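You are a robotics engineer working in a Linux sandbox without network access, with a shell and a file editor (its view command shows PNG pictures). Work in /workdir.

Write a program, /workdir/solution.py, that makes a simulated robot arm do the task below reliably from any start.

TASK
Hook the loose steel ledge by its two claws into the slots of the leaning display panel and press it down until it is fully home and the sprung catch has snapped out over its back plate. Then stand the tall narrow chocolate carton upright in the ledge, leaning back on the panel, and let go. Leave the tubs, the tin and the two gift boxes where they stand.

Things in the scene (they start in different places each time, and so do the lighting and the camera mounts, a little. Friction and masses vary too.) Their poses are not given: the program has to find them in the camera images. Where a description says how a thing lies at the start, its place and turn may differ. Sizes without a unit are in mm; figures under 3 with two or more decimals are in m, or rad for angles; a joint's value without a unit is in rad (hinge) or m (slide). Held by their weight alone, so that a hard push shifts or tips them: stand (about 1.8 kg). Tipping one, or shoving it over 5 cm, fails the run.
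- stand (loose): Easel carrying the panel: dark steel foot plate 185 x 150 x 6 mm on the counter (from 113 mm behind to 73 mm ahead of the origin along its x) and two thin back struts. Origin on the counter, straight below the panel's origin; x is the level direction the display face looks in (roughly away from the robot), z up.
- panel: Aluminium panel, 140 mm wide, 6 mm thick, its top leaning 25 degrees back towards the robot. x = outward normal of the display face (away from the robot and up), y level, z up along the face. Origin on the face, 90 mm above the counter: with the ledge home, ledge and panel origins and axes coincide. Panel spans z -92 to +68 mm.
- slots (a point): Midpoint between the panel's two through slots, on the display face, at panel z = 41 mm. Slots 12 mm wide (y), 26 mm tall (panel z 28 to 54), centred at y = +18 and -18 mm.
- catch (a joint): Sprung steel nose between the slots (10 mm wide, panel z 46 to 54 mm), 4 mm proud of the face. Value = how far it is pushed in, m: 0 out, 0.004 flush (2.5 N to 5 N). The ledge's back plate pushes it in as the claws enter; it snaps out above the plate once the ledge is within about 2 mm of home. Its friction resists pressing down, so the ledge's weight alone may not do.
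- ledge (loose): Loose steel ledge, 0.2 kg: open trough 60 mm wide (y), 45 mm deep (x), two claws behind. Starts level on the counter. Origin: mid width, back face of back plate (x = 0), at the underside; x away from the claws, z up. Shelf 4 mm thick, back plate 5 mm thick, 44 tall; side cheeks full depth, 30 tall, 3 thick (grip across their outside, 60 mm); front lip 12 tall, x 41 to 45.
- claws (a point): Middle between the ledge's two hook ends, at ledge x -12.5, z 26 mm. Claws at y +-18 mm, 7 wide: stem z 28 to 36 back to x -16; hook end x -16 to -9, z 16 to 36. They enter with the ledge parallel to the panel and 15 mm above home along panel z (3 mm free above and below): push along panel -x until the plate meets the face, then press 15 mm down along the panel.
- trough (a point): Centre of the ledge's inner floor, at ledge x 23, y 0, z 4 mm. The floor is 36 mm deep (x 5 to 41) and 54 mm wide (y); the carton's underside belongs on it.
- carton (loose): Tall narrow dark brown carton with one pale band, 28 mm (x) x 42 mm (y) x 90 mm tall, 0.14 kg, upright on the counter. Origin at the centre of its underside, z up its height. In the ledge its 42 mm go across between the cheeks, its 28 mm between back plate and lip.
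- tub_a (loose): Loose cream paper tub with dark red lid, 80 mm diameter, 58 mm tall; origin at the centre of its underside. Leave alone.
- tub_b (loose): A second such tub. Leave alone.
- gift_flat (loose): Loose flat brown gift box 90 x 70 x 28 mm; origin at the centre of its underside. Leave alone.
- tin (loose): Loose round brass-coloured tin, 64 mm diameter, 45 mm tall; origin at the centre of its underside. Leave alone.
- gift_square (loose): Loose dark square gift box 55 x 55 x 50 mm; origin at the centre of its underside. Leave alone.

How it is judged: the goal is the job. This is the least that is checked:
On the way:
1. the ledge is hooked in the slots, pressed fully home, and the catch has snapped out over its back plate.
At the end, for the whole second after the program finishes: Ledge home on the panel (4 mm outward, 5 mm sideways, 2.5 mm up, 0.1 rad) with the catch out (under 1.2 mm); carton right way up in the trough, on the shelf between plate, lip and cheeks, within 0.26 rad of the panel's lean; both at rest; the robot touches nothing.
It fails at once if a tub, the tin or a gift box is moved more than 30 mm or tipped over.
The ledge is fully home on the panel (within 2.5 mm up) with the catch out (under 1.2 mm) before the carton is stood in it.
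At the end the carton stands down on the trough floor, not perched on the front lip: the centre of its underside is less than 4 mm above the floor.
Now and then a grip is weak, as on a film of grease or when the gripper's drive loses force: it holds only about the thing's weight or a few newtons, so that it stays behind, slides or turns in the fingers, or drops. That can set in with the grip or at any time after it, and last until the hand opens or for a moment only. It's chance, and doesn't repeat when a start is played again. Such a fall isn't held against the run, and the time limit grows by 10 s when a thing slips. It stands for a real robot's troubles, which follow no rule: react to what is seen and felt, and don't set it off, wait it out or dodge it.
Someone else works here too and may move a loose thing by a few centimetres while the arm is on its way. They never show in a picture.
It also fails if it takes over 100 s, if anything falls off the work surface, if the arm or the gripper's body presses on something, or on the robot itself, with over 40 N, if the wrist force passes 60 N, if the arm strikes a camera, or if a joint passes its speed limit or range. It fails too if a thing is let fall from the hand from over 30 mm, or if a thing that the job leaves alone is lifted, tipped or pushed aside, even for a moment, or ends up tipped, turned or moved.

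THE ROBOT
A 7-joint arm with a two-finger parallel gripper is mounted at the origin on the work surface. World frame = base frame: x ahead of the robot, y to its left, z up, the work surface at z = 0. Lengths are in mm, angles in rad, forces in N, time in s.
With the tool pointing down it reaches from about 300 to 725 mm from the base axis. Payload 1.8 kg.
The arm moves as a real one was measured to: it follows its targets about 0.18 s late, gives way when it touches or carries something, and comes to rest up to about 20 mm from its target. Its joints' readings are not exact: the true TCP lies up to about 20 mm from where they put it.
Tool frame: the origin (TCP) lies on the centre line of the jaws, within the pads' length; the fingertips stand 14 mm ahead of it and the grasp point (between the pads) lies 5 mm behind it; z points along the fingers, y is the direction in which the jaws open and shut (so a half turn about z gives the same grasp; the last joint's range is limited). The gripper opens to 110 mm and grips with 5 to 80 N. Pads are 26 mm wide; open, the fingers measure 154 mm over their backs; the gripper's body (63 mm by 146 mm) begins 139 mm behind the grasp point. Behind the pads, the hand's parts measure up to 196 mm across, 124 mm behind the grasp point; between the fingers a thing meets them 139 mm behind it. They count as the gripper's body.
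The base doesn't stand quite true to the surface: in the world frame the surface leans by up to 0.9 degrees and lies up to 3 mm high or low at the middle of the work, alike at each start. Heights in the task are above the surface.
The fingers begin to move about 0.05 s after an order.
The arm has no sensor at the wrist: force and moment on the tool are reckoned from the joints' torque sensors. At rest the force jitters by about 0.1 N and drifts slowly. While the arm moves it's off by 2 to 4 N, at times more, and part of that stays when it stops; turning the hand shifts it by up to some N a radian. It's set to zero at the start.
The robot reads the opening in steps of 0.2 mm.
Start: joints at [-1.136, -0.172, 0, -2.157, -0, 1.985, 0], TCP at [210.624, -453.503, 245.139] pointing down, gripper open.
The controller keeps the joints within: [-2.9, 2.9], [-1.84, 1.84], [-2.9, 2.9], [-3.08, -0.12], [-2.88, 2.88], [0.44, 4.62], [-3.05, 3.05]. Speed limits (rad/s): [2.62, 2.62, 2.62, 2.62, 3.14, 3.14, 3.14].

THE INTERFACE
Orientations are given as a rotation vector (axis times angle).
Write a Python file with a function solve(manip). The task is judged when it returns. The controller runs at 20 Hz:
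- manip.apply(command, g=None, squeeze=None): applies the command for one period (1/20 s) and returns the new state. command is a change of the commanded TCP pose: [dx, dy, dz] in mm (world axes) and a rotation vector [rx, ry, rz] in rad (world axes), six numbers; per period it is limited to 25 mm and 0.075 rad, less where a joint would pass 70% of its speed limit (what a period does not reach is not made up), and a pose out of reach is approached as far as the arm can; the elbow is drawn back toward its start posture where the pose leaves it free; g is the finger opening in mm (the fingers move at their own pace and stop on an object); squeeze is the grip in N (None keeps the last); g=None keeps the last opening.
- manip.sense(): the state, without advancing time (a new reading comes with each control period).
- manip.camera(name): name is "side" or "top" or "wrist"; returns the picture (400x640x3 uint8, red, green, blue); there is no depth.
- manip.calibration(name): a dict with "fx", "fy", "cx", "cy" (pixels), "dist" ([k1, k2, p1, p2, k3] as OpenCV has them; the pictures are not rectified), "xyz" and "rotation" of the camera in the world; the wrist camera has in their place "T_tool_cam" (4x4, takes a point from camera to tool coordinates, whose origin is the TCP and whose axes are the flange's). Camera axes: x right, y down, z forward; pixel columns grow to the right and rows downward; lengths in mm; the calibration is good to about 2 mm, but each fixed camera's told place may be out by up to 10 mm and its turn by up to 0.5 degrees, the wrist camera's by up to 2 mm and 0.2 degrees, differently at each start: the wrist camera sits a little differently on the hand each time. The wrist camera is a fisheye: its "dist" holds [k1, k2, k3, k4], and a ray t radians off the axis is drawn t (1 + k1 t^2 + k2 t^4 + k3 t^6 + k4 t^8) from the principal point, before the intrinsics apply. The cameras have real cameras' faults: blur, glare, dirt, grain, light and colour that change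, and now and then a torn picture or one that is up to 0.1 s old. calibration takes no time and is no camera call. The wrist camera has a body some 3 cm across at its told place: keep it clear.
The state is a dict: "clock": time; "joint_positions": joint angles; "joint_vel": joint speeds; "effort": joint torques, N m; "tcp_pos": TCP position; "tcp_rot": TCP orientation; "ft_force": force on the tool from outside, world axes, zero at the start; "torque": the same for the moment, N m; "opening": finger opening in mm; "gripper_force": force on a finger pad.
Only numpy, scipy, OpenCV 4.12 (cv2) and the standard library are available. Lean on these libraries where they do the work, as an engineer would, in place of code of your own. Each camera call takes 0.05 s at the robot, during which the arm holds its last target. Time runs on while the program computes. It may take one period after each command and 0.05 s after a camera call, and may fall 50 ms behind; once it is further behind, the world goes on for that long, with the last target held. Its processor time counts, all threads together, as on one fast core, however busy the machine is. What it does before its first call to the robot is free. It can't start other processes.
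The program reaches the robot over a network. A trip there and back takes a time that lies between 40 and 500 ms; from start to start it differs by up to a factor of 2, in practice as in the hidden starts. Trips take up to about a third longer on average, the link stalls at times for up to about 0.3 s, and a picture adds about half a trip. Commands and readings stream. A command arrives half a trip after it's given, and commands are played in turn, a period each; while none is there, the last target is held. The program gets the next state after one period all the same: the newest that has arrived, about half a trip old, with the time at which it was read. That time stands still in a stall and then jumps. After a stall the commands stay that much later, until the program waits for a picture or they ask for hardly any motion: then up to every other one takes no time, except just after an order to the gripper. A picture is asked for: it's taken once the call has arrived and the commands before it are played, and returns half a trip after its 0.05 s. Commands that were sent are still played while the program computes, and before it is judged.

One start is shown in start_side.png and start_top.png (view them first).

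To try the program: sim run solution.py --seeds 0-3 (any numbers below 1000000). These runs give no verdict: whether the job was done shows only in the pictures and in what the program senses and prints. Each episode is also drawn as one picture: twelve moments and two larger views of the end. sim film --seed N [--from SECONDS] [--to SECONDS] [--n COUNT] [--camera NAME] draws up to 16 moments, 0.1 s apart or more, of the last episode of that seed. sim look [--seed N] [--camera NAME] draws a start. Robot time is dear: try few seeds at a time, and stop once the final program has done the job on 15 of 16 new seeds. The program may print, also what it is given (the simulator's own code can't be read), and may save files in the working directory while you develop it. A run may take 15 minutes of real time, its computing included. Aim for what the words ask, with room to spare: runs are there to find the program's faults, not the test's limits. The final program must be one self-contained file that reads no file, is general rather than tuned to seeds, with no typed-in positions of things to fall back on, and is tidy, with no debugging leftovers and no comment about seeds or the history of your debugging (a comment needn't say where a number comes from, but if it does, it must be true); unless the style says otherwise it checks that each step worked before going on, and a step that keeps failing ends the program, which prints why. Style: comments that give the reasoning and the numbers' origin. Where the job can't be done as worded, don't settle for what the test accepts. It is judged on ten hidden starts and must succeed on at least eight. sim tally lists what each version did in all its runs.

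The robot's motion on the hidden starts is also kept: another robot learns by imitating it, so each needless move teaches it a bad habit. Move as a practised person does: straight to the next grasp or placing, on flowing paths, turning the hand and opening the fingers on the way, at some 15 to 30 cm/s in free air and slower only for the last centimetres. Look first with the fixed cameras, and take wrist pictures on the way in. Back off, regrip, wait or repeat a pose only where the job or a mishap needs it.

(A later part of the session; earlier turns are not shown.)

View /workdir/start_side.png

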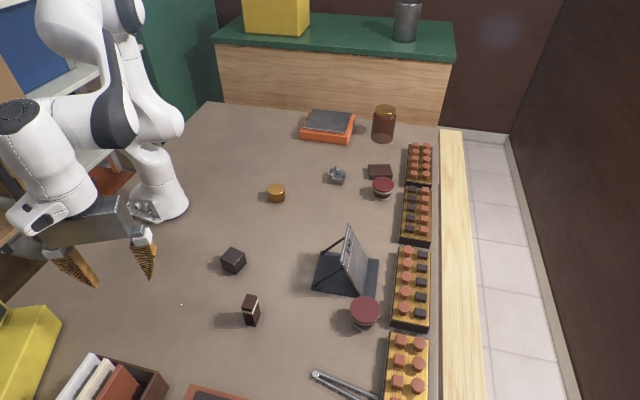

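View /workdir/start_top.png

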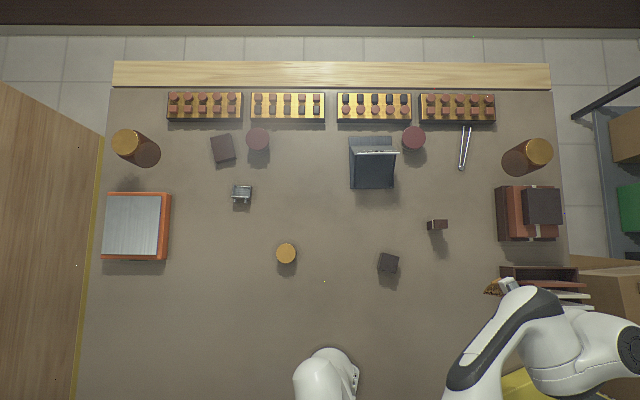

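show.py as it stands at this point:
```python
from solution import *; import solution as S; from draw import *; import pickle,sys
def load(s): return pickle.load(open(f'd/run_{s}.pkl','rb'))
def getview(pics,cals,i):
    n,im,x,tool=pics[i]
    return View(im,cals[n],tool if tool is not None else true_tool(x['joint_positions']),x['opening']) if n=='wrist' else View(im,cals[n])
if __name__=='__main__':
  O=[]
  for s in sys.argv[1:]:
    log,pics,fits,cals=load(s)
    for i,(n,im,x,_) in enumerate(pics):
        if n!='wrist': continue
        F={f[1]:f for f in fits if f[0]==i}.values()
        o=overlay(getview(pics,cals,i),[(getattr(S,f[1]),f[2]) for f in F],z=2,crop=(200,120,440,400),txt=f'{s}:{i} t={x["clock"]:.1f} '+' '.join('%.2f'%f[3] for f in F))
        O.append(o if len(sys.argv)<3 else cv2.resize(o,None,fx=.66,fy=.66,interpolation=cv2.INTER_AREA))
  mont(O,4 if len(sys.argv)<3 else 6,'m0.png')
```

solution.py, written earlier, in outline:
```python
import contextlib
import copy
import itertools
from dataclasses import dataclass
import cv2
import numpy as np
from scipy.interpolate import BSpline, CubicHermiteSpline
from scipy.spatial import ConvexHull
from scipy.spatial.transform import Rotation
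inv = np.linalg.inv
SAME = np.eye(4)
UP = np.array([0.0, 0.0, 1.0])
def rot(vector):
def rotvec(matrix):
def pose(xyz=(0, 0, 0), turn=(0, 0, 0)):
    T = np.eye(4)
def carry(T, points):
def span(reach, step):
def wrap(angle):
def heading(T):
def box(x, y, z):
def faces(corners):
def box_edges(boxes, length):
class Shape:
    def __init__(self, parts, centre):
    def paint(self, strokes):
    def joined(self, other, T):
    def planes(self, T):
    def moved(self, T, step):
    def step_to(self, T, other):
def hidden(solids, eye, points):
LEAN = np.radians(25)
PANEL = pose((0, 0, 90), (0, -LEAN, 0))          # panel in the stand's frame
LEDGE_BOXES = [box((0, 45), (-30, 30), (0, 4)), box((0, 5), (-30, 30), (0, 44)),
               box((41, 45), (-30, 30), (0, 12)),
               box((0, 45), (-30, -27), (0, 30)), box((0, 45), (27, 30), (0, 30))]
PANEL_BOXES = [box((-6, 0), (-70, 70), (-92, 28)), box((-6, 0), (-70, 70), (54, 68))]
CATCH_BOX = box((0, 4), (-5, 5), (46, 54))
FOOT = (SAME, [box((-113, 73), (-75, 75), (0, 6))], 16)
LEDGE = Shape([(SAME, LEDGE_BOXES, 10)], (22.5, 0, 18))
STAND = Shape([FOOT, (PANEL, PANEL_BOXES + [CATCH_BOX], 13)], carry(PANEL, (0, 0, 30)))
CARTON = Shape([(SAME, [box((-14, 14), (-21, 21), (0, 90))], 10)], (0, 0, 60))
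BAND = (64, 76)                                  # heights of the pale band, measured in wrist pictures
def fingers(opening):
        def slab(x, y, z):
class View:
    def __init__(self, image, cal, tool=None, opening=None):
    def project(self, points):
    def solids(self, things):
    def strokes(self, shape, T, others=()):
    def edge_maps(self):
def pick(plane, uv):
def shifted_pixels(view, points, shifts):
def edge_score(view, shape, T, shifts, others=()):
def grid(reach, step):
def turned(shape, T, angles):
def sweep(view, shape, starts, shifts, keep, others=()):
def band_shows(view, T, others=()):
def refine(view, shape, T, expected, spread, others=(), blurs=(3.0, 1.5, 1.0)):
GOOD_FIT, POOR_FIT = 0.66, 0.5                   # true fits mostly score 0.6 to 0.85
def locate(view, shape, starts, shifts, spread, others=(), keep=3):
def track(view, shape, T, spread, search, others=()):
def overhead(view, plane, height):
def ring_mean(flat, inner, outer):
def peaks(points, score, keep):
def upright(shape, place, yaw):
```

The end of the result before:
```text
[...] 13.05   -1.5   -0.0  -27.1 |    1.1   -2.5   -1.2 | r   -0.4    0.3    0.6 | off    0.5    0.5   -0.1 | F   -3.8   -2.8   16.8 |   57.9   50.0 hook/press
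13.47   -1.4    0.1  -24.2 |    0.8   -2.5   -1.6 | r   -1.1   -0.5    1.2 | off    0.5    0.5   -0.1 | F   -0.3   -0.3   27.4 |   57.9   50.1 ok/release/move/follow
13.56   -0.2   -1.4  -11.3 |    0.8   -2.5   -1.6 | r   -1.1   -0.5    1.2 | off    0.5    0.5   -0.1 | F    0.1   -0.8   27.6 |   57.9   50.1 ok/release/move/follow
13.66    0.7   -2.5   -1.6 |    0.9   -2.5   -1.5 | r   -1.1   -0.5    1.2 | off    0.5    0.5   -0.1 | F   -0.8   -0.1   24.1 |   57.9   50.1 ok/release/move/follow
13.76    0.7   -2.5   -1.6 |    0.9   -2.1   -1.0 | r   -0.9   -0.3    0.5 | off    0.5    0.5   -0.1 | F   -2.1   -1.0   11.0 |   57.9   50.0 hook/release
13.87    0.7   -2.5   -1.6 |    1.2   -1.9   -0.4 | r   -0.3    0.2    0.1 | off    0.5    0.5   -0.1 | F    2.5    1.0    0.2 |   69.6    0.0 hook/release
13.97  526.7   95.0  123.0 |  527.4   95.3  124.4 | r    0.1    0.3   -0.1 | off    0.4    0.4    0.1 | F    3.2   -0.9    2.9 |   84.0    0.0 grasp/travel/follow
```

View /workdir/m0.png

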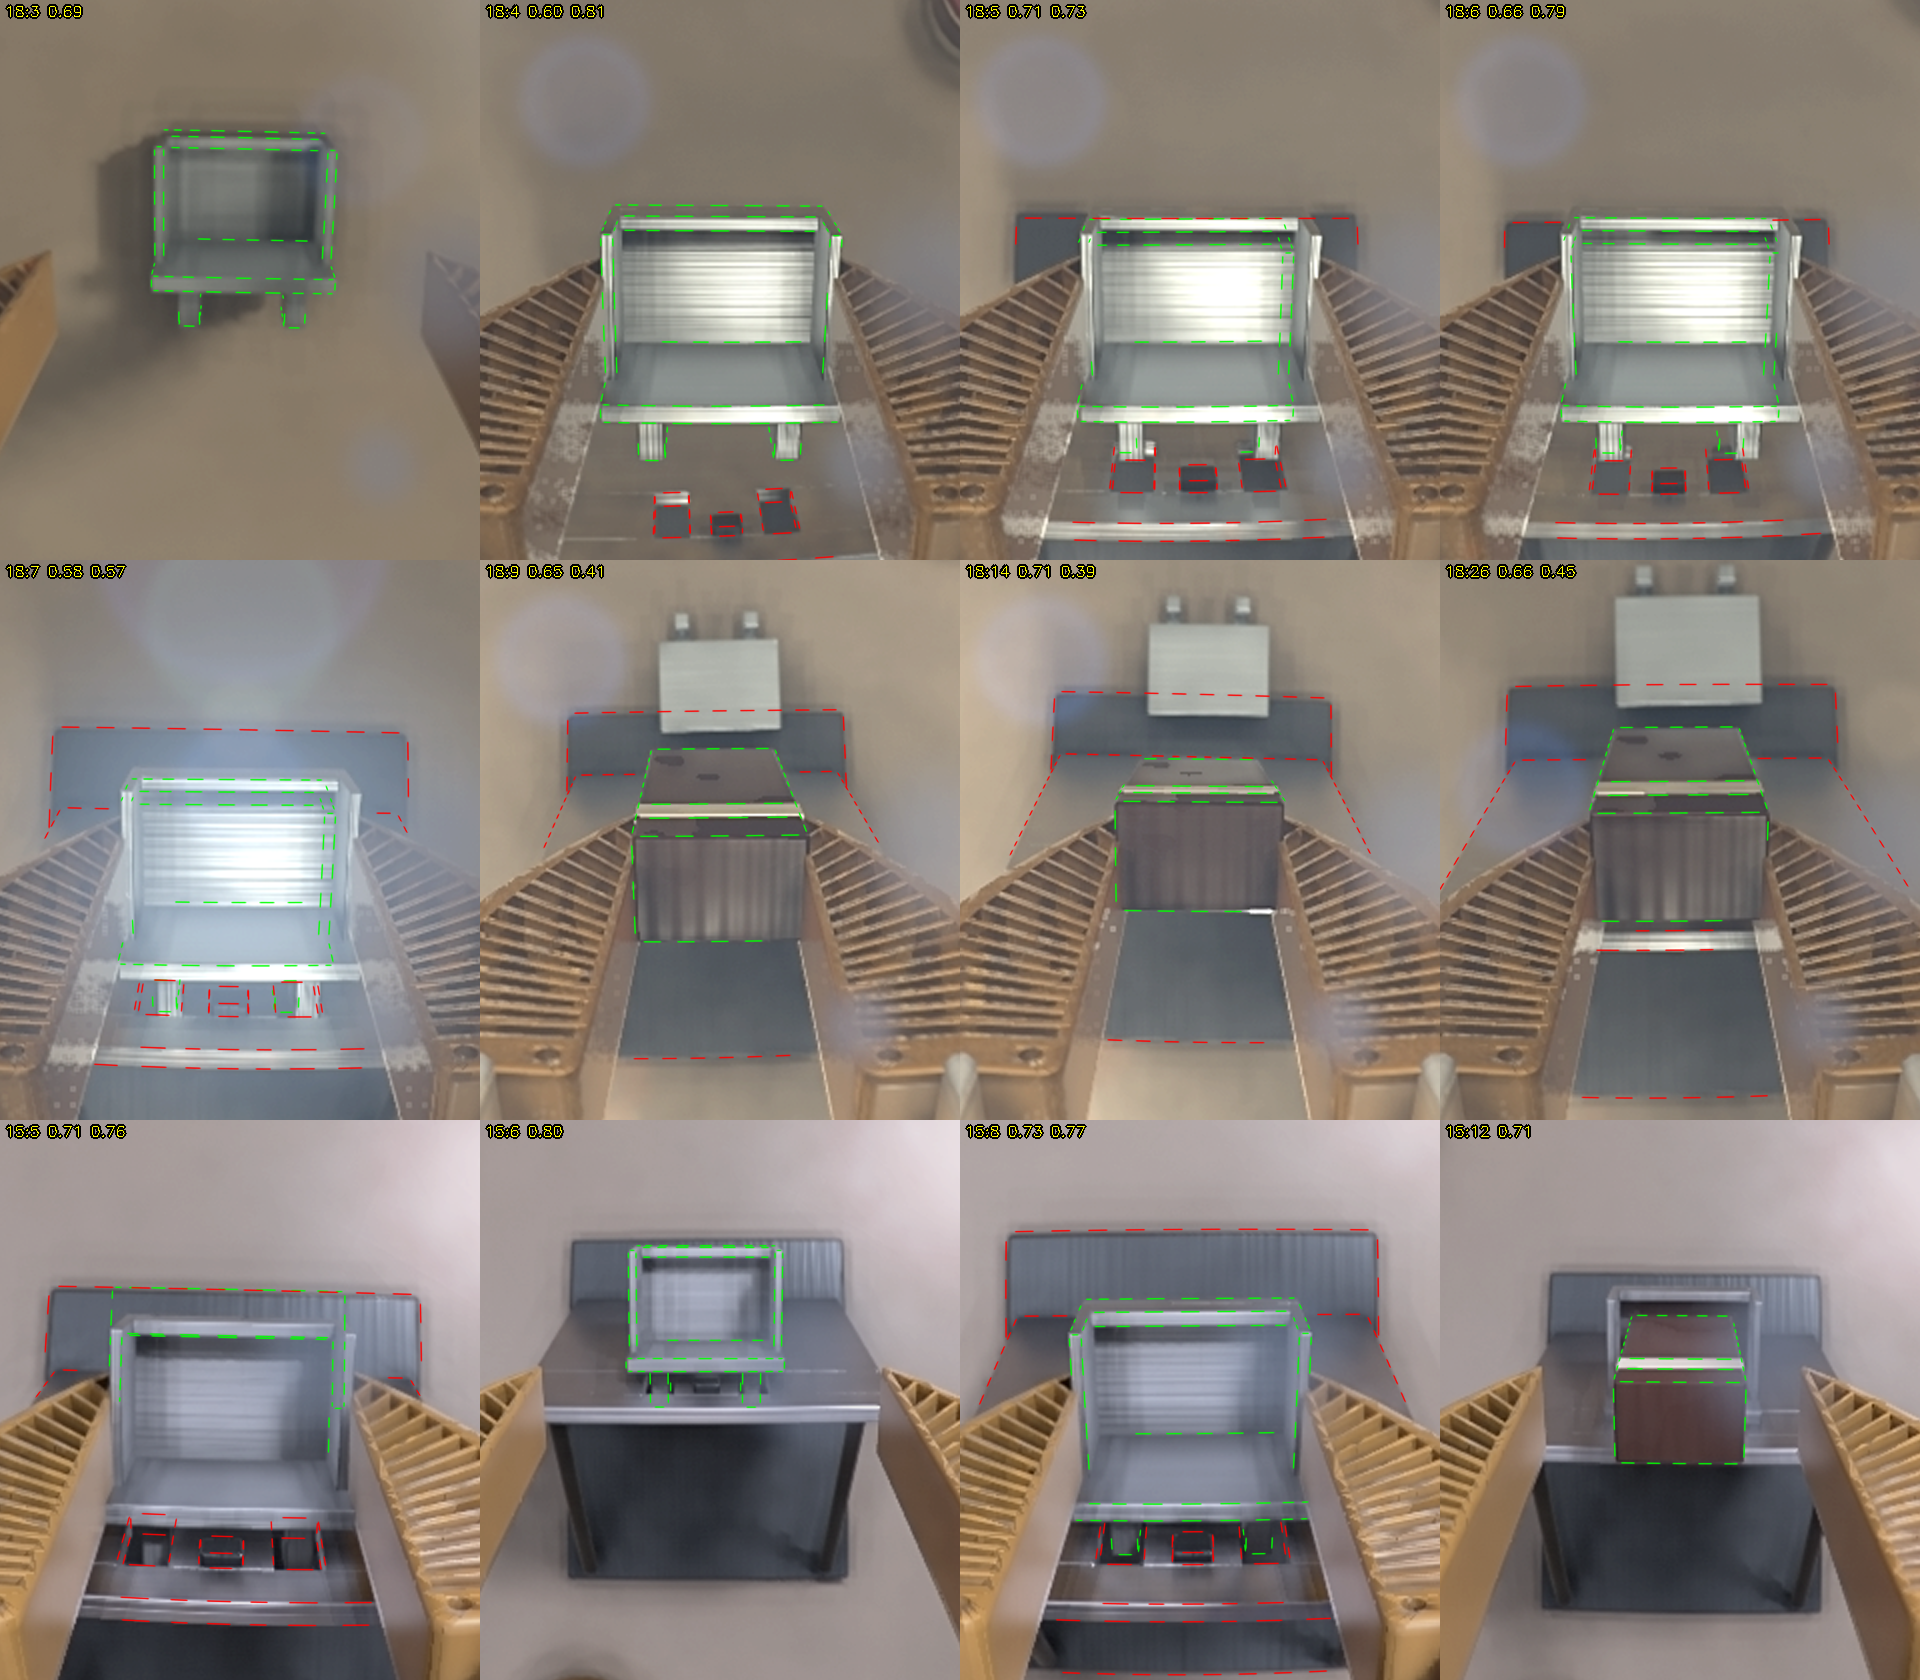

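```bash
cd /workdir && rm inject.json && cat > mkset.py <<'E'
from show import *
import glob
D=[]
for f in sorted(glob.glob('d/run_*.pkl')):
    s=int(f[6:-4]); log,pics,fits,cals=pickle.load(open(f,'rb'))
    t=np.array([l['st']['clock'] for l in log])
    for i,(n,im,x,tool) in enumerate(pics):
        if n!='wrist' or tool is None: continue
        k=np.searchsorted(t,x['clock'])-1; l=log[k]
        if l['held'] is None or x['gripper_force']<1 or not ('hook' in l['fn'] or 'place' in l['fn']): continue
        F={f[1]:f for f in fits if f[0]==i}
        if 'STAND' not in F: continue
        j=k
        while 'close' not in log[j]['fn']: j-=1
        g=log[j+1]['held']; name='LEDGE' if 'LEDGE' in F else 'CARTON'
        if s==18 and i>9: continue
        if s==15 and i==5: continue
        D.append(dict(s=s,i=i,name=name,im=im,cal=cals['wrist'],tool=tool,op=x['opening'],g=g,stand=F['STAND'][2],first=name=='LEDGE' and 'bring' in l['fn'],fit=inv(tool)@F[name][2]))
print(len(D),sum(d['name']=='LEDGE' for d in D)); pickle.dump(D,open('d/held.pkl','wb'))
np.set_printoptions(precision=1,suppress=True)
for d in D: print(d['s'],d['i'],d['name'],d['g'][:3,3],d['fit'][:3,3],np.degrees(rotvec(inv(d['g'])@d['fit'])))
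E
python mkset.py
```

```text
68 44
10 4 LEDGE [-19.9  -0.7  19.7] [-20.   -1.2  21. ] [ 0.2 -0.1  0.6]
10 5 LEDGE [-19.9  -0.7  19.7] [-20.1  -1.2  21.1] [ 0.3 -0.1  0.5]
10 6 LEDGE [-19.9  -0.7  19.7] [-20.2  -1.2  20.6] [0.1 0.2 0.4]
10 9 CARTON [ 0.9 -0.4 69.9] [ 0.7 -0.9 69.9] [ 0.1  0.3 -0.4]
10 10 CARTON [ 0.9 -0.4 69.9] [ 0.7 -0.8 70. ] [-0.1  0.3 -0.4]
11 10 LEDGE [-20.4  -0.3  18.5] [-21.    1.5  17.7] [ 0.2 -0.1 -0.1]
11 11 LEDGE [-20.4  -0.3  18.5] [-21.    1.6  17.7] [ 0.2 -0.1 -0.1]
11 12 LEDGE [-20.4  -0.3  18.5] [-21.1   1.5  17.3] [ 0.2  0.2 -0.2]
11 14 CARTON [-1.1  0.9 71.7] [-1.9  2.4 72.3] [0.4 0.5 0.5]
11 15 CARTON [-1.1  0.9 71.7] [-1.5  2.1 72.2] [0.3 0.3 0.3]
12 3 LEDGE [-18.1   0.2  20.5] [-18.4   0.7  19.8] [-0.1  0.2 -0.2]
12 4 LEDGE [-18.1   0.2  20.5] [-18.6   0.8  20.3] [-0.1  0.3 -0.1]
12 5 LEDGE [-18.1   0.2  20.5] [-18.6   0.9  20.2] [-0.2  0.2 -0.2]
12 13 CARTON [ 0.4 -1.8 71.4] [-1.  -2.7 71.5] [ 0.9  0.1 -0.8]
12 14 CARTON [ 0.4 -1.8 71.4] [-1.  -0.5 71.4] [-0.4  0.2 -0.8]
13 4 LEDGE [-19.    0.5  21. ] [-18.5   2.6  21. ] [0.  0.1 0. ]
14 3 LEDGE [-19.8  -0.5  19.5] [-21.6   1.   18.8] [ 0.2  0.2 -0.1]
14 4 LEDGE [-19.8  -0.5  19.5] [-21.8   0.9  18.9] [ 0.2  0.2 -0.2]
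14 5 LEDGE [-19.8  -0.5  19.5] [-21.9   0.9  19.2] [ 0.2  0.3 -0. ]
14 7 CARTON [ 3.2  0.8 69.2] [ 4.4  2.4 69.8] [-0.3 -0.3 -0.9]
15 3 LEDGE [-19.    0.1  18.9] [-18.8  -0.7  19.4] [-0.3 -0.3 -0. ]
15 4 LEDGE [-19.    0.1  18.9] [-18.8  -0.7  19.3] [-0.  -0.3  0.1]
15 8 LEDGE [-16.1  -0.2  23. ] [-15.8  -1.1  23.4] [-0.1  0.1  0.2]
15 10 CARTON [ 3.2 -0.1 68.4] [ 4.3 -0.  69.6] [-0.8  0.1 -0.4]
15 11 CARTON [ 3.2 -0.1 68.4] [ 3.9 -0.6 69.8] [-0.5  0.2 -0.5]
16 4 LEDGE [-20.9  -0.8  19.4] [-21.   -0.1  19. ] [0.  0.1 0.3]
16 5 LEDGE [-20.9  -0.8  19.4] [-21.1   0.1  19.2] [0.  0.1 0.5]
16 6 LEDGE [-20.9  -0.8  19.4] [-21.6  -0.1  19.4] [-0.   0.9  0.1]
16 8 CARTON [ 1.4  1.1 68.8] [ 2.8  2.5 69.8] [-0.1 -0.5 -0.6]
16 9 CARTON [ 1.4  1.1 68.8] [-0.1  2.1 70.3] [ 0.1  1.1 -0.7]
17 3 LEDGE [-20.1  -0.3  16.7] [-21.5   0.5  15.9] [-0.1  0.2  0.3]
17 4 LEDGE [-20.1  -0.3  16.7] [-21.6   0.5  15.9] [-0.2  0.1  0.4]
17 5 LEDGE [-20.1  -0.3  16.7] [-21.7   0.4  15.7] [-0.2  0.4  0.3]
17 7 CARTON [ 1.2  1.  69.9] [ 1.8  1.5 69.8] [0.2 0.  0. ]
17 8 CARTON [ 1.2  1.  69.9] [ 1.7  1.5 69.7] [0.2 0.1 0. ]
18 4 LEDGE [-22.3  -0.7  18.5] [-23.6   0.8  19. ] [ 0.2 -0.2  0.3]
18 5 LEDGE [-22.3  -0.7  18.5] [-32.7  -3.   40.5] [-0.4 -3.6  1.2]
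18 6 LEDGE [-22.3  -0.7  18.5] [-32.1  -1.9  38.8] [-0.2 -3.3  0.5]
18 7 LEDGE [-22.3  -0.7  18.5] [-33.2  -2.9  41. ] [-0.4 -2.9  0.4]
18 9 CARTON [ 0.7 -1.6 69.1] [ 0.2 -0.8 69.3] [-0.   0.1  0.5]
19 3 LEDGE [-20.7  -0.1  19.4] [-20.9  -0.5  18.4] [ 0.2 -0.4 -0.6]
19 4 LEDGE [-20.7  -0.1  19.4] [-21.   -0.4  18.8] [ 0.1 -0.3 -0.6]
19 5 LEDGE [-20.7  -0.1  19.4] [-21.2  -0.5  18.7] [-0.1  0.  -0.8]
19 7 CARTON [ 2.7  0.4 69.7] [ 4.5  0.8 69.9] [-0.3 -0.7 -0.1]
19 8 CARTON [ 2.7  0.4 69.7] [ 2.9  1.5 70.2] [-0.7  0.2  0.3]
5 4 LEDGE [-19.4   0.5  21.7] [-19.5   1.8  21.7] [-0.2 -0.  -0.4]
5 5 LEDGE [-19.4   0.5  21.7] [-19.5   1.9  21.6] [-0.4  0.1 -0.3]
5 6 LEDGE [-19.4   0.5  21.7] [-19.5   2.1  21.1] [-0.6  0.1  0.1]
6 4 LEDGE [-19.7  -0.1  20.4] [-21.3   0.7  19.1] [ 0.1  0.2 -0.2]
6 5 LEDGE [-19.7  -0.1  20.4] [-21.3   0.5  18.7] [ 0.4  0.6 -0.5]
6 6 LEDGE [-19.7  -0.1  20.4] [-21.7   0.8  18.2] [ 0.4  1.5 -0.1]
6 9 CARTON [ 0.   0.8 70.1] [ 0.2  1.4 71. ] [ 0.4 -0.1  0.5]
6 10 CARTON [ 0.   0.8 70.1] [-0.4  1.7 71.2] [0.5 0.2 0.4]
7 4 LEDGE [-18.4   0.   21.5] [-18.3   0.6  20.6] [0.1 0.1 0.3]
7 5 LEDGE [-18.4   0.   21.5] [-18.5   0.5  21.4] [ 0.1 -0.   0.4]
7 6 LEDGE [-18.4   0.   21.5] [-18.3   0.6  21.9] [ 0.  -0.4  0.5]
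7 9 CARTON [-0.4 -1.  69.7] [-0.  -0.6 70.3] [ 0.  -0.3  0.1]
7 10 CARTON [-0.4 -1.  69.7] [-0.7 -0.7 70.1] [ 0.1  0.1 -0. ]
8 4 LEDGE [-19.7  -0.1  20.8] [-19.2   0.2  21.3] [-0.2 -0.3  0.1]
8 5 LEDGE [-19.7  -0.1  20.8] [-19.2   0.1  21.4] [-0.1 -0.4  0. ]
8 6 LEDGE [-19.7  -0.1  20.8] [-19.3  -0.2  20.8] [ 0.3 -0.1 -0.1]
8 9 CARTON [-0.7  1.8 69.3] [-1.1  2.5 69.6] [-0.1  0.4 -0.2]
8 10 CARTON [-0.7  1.8 69.3] [-0.7  2.7 69.4] [-0.1  0.1 -0.1]
9 4 LEDGE [-20.2   0.5  23. ] [-20.4   2.2  22.4] [-0.2 -0.  -0.2]
9 5 LEDGE [-20.2   0.5  23. ] [-20.4   2.2  22.4] [-0.2  0.  -0.1]
9 6 LEDGE [-20.2   0.5  23. ] [-20.6   2.4  22.4] [-0.   0.5  0.3]
9 9 CARTON [ 0.7  0.5 67.8] [ 1.   1.6 67.6] [0.7 0.  0.9]
9 10 CARTON [ 0.7  0.5 67.8] [ 0.7  1.9 67.7] [0.5 0.2 0.7]
```

```bash
cd /workdir && cat > t10.py <<'E'
from show import *
D=pickle.load(open('d/held.pkl','rb'))
def detail(view,shape,T,others):
    offsets=np.arange(-13.,14.)
    i,uv,normal,along,share=view.strokes(shape,T,others)
    if len(i)<6: return None
    spots=(uv[:,None,None]+np.linspace(-.75,.75,6)[:,None,None]*along[:,None,None]+offsets[:,None]*normal[:,None,None])
    profile=pick(view.smooth,spots.reshape(len(i),-1,2)).reshape(len(i),6,-1,3).mean(1)
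    steep=np.linalg.norm(np.diff(profile,axis=1),axis=2)
    left,here,right=steep[:,:-2],steep[:,1:-1],steep[:,2:]
    peak=(here>left)&(here>=right)
    where=offsets[1:-2]+.5+peak*.5*(left-right)/np.minimum(left-2*here+right,-1e-6)
    where+=.3*np.tanh(np.diff(profile[...,0],axis=1)[:,1:-1]/(.3*here+1e-6))
    return dict(here=here*peak,where=where,mx=steep.max(1,keepdims=True),grain=view.grain,w=share*np.sqrt(np.minimum(np.linalg.norm(along,axis=1)/8,1)),normal=normal,half=shape.half[i],band=(0.6+0.4*min(band_shows(view,T,others)/.15,1) if shape is CARTON else 1))
R=[]
for d in D:
    v=View(d['im'],d['cal'],d['tool'],d['op']); sh=getattr(S,d['name'])
    disp=STAND if d['name']=='LEDGE' else STAND.joined(LEDGE,PANEL)
    oth=[] if d['first'] else [(disp,d['stand'])]
    was=v.tool@d['g']
    near=max((refine(v,sh,was,was,HELD,oth,b) for b in ((2.,1.),(5.,2.5,1.))),key=lambda f:f[1])
    starts=[v.tool@pose(turn=(0,a,0))@d['g'] for a in span(1.2,.08)]
    shifts=box(span(14,2),span(2,2),range(-15,31,5))@v.tool[:3,:3].T
    C=[]
    for T in sweep(v,sh,starts,shifts,10,oth):
        for dep in (0,-6,6):
            ray=carry(T,sh.centre)-v.eye
            F,q=refine(v,sh,pose(ray*dep/np.linalg.norm(ray))@T,T,(4,2,4,.015,.05,.04),oth)
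            c=sh.step_to(near[0],F)
            if np.linalg.norm(c[:3])>7 or abs(c[4])>.12: C.append((inv(v.tool)@F,q,detail(v,sh,F,oth)))
    R.append((d['s'],d['i'],d['name'],(inv(v.tool)@near[0],near[1],detail(v,sh,near[0],oth)),[c for c in C if c[2]]))
pickle.dump(R,open('d/cands.pkl','wb'))
E
cat > t11.py <<'E'
from solution import *; import pickle
np.set_printoptions(precision=2,suppress=True,linewidth=200)
R=pickle.load(open('d/cands.pkl','rb'))
def q(d,rel=.15,sig=1.2,mode='mean',pad=0):
    floor=1+.8*d['grain']+rel*d['mx']; clear=d['here']**2/(d['here']**2+floor**2)
    m=(clear*np.exp(-.5*(d['where']/sig)**2)).max(1); w=d['w']
    if mode=='mean': return m@w/(w.sum()+pad)*d['band']
    a=d['normal'][:,0]**2; g=[m@(w*k)/((w*k).sum()+pad/2+1e-9) for k in (a,1-a)]
    return (min(g) if mode=='min' else np.sqrt(g[0]*g[1]))*d['band']
for name in 'LEDGE','CARTON':
  for rel in .15,.4:
    for sig in 1.2,.8:
      for mode,pad in ('mean',0),('mean',10),('min',0),('min',10),('geo',10):
        k=dict(rel=rel,sig=sig,mode=mode,pad=pad)
        t=np.array([q(r[3][2],**k) for r in R if r[2]==name]); f=np.array([max([q(c[2],**k) for c in r[4]]+[0]) for r in R if r[2]==name])
        print(name,k,'true %.2f min %.2f'%(t.mean(),t.min()),'false %.2f'%f.mean(),'ratio',np.sort(f/t)[::-1][:5],'med %.2f'%np.median(f/t))
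E
python t10.py; python t11.py
```

```text
LEDGE {'rel': 0.15, 'sig': 1.2, 'mode': 'mean', 'pad': 0} true 0.70 min 0.56 false 0.65 ratio [1.16 1.15 1.14 1.14 1.12] med 0.93
LEDGE {'rel': 0.15, 'sig': 1.2, 'mode': 'mean', 'pad': 10} true 0.61 min 0.49 false 0.53 ratio [1.15 1.14 1.14 1.12 1.07] med 0.85
LEDGE {'rel': 0.15, 'sig': 1.2, 'mode': 'min', 'pad': 0} true 0.67 min 0.50 false 0.57 ratio [1.05 1.05 1.04 1.02 1.01] med 0.86
LEDGE {'rel': 0.15, 'sig': 1.2, 'mode': 'min', 'pad': 10} true 0.54 min 0.41 false 0.45 ratio [1.03 1.   1.   1.   1.  ] med 0.83
LEDGE {'rel': 0.15, 'sig': 1.2, 'mode': 'geo', 'pad': 10} true 0.59 min 0.47 false 0.50 ratio [1.1  1.07 1.06 1.06 1.01] med 0.85
LEDGE {'rel': 0.15, 'sig': 0.8, 'mode': 'mean', 'pad': 0} true 0.62 min 0.42 false 0.57 ratio [1.42 1.3  1.29 1.26 1.21] med 0.92
LEDGE {'rel': 0.15, 'sig': 0.8, 'mode': 'mean', 'pad': 10} true 0.53 min 0.36 false 0.46 ratio [1.33 1.28 1.27 1.24 1.16] med 0.85
LEDGE {'rel': 0.15, 'sig': 0.8, 'mode': 'min', 'pad': 0} true 0.57 min 0.38 false 0.49 ratio [1.2  1.15 1.13 1.13 1.1 ] med 0.83
LEDGE {'rel': 0.15, 'sig': 0.8, 'mode': 'min', 'pad': 10} true 0.47 min 0.32 false 0.38 ratio [1.18 1.13 1.13 1.11 1.1 ] med 0.80
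LEDGE {'rel': 0.15, 'sig': 0.8, 'mode': 'geo', 'pad': 10} true 0.52 min 0.35 false 0.43 ratio [1.23 1.18 1.17 1.16 1.1 ] med 0.84
LEDGE {'rel': 0.4, 'sig': 1.2, 'mode': 'mean', 'pad': 0} true 0.54 min 0.43 false 0.50 ratio [1.2  1.2  1.18 1.15 1.12] med 0.94
LEDGE {'rel': 0.4, 'sig': 1.2, 'mode': 'mean', 'pad': 10} true 0.47 min 0.37 false 0.41 ratio [1.14 1.12 1.11 1.1  1.1 ] med 0.85
LEDGE {'rel': 0.4, 'sig': 1.2, 'mode': 'min', 'pad': 0} true 0.50 min 0.37 false 0.42 ratio [1.08 1.05 1.04 0.99 0.98] med 0.85
LEDGE {'rel': 0.4, 'sig': 1.2, 'mode': 'min', 'pad': 10} true 0.41 min 0.30 false 0.33 ratio [1.03 1.01 0.99 0.97 0.97] med 0.81
LEDGE {'rel': 0.4, 'sig': 1.2, 'mode': 'geo', 'pad': 10} true 0.45 min 0.35 false 0.38 ratio [1.08 1.05 1.05 1.05 1.01] med 0.84
LEDGE {'rel': 0.4, 'sig': 0.8, 'mode': 'mean', 'pad': 0} true 0.47 min 0.31 false 0.44 ratio [1.53 1.28 1.25 1.23 1.23] med 0.94
LEDGE {'rel': 0.4, 'sig': 0.8, 'mode': 'mean', 'pad': 10} true 0.41 min 0.27 false 0.36 ratio [1.38 1.24 1.22 1.21 1.19] med 0.85
LEDGE {'rel': 0.4, 'sig': 0.8, 'mode': 'min', 'pad': 0} true 0.43 min 0.28 false 0.36 ratio [1.23 1.18 1.14 1.13 1.09] med 0.84
LEDGE {'rel': 0.4, 'sig': 0.8, 'mode': 'min', 'pad': 10} true 0.35 min 0.23 false 0.28 ratio [1.2  1.19 1.12 1.1  1.05] med 0.79
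LEDGE {'rel': 0.4, 'sig': 0.8, 'mode': 'geo', 'pad': 10} true 0.39 min 0.26 false 0.33 ratio [1.21 1.19 1.16 1.15 1.06] med 0.83
CARTON {'rel': 0.15, 'sig': 1.2, 'mode': 'mean', 'pad': 0} true 0.72 min 0.62 false 0.53 ratio [0.99 0.88 0.88 0.81 0.79] med 0.73
CARTON {'rel': 0.15, 'sig': 1.2, 'mode': 'mean', 'pad': 10} true 0.54 min 0.46 false 0.31 ratio [0.84 0.78 0.68 0.67 0.65] med 0.55
CARTON {'rel': 0.15, 'sig': 1.2, 'mode': 'min', 'pad': 0} true 0.69 min 0.57 false 0.49 ratio [1.04 0.88 0.79 0.79 0.79] med 0.74
CARTON {'rel': 0.15, 'sig': 1.2, 'mode': 'min', 'pad': 10} true 0.49 min 0.41 false 0.22 ratio [0.61 0.6  0.56 0.55 0.55] med 0.43
CARTON {'rel': 0.15, 'sig': 1.2, 'mode': 'geo', 'pad': 10} true 0.53 min 0.46 false 0.26 ratio [0.71 0.68 0.61 0.55 0.54] med 0.48
CARTON {'rel': 0.15, 'sig': 0.8, 'mode': 'mean', 'pad': 0} true 0.64 min 0.51 false 0.51 ratio [1.   1.   0.9  0.87 0.87] med 0.78
CARTON {'rel': 0.15, 'sig': 0.8, 'mode': 'mean', 'pad': 10} true 0.48 min 0.38 false 0.29 ratio [0.86 0.74 0.7  0.68 0.66] med 0.60
CARTON {'rel': 0.15, 'sig': 0.8, 'mode': 'min', 'pad': 0} true 0.60 min 0.45 false 0.45 ratio [1.17 0.95 0.91 0.87 0.86] med 0.77
CARTON {'rel': 0.15, 'sig': 0.8, 'mode': 'min', 'pad': 10} true 0.44 min 0.34 false 0.20 ratio [0.66 0.64 0.62 0.61 0.52] med 0.45
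CARTON {'rel': 0.15, 'sig': 0.8, 'mode': 'geo', 'pad': 10} true 0.47 min 0.39 false 0.24 ratio [0.75 0.65 0.64 0.6  0.59] med 0.50
CARTON {'rel': 0.4, 'sig': 1.2, 'mode': 'mean', 'pad': 0} true 0.56 min 0.46 false 0.44 ratio [1.09 0.95 0.91 0.87 0.84] med 0.79
CARTON {'rel': 0.4, 'sig': 1.2, 'mode': 'mean', 'pad': 10} true 0.42 min 0.36 false 0.26 ratio [0.93 0.85 0.72 0.69 0.68] med 0.61
CARTON {'rel': 0.4, 'sig': 1.2, 'mode': 'min', 'pad': 0} true 0.52 min 0.40 false 0.40 ratio [1.23 0.97 0.91 0.9  0.89] med 0.76
CARTON {'rel': 0.4, 'sig': 1.2, 'mode': 'min', 'pad': 10} true 0.38 min 0.27 false 0.17 ratio [0.66 0.64 0.61 0.59 0.51] med 0.43
CARTON {'rel': 0.4, 'sig': 1.2, 'mode': 'geo', 'pad': 10} true 0.41 min 0.34 false 0.21 ratio [0.79 0.75 0.64 0.62 0.6 ] med 0.50
CARTON {'rel': 0.4, 'sig': 0.8, 'mode': 'mean', 'pad': 0} true 0.50 min 0.40 false 0.42 ratio [1.1  1.03 0.94 0.93 0.92] med 0.84
CARTON {'rel': 0.4, 'sig': 0.8, 'mode': 'mean', 'pad': 10} true 0.38 min 0.30 false 0.24 ratio [0.94 0.8  0.72 0.72 0.71] med 0.62
CARTON {'rel': 0.4, 'sig': 0.8, 'mode': 'min', 'pad': 0} true 0.46 min 0.34 false 0.37 ratio [1.41 0.97 0.96 0.95 0.92] med 0.85
CARTON {'rel': 0.4, 'sig': 0.8, 'mode': 'min', 'pad': 10} true 0.33 min 0.23 false 0.16 ratio [0.76 0.72 0.62 0.59 0.57] med 0.47
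CARTON {'rel': 0.4, 'sig': 0.8, 'mode': 'geo', 'pad': 10} true 0.37 min 0.28 false 0.19 ratio [0.83 0.71 0.69 0.64 0.6 ] med 0.50
```

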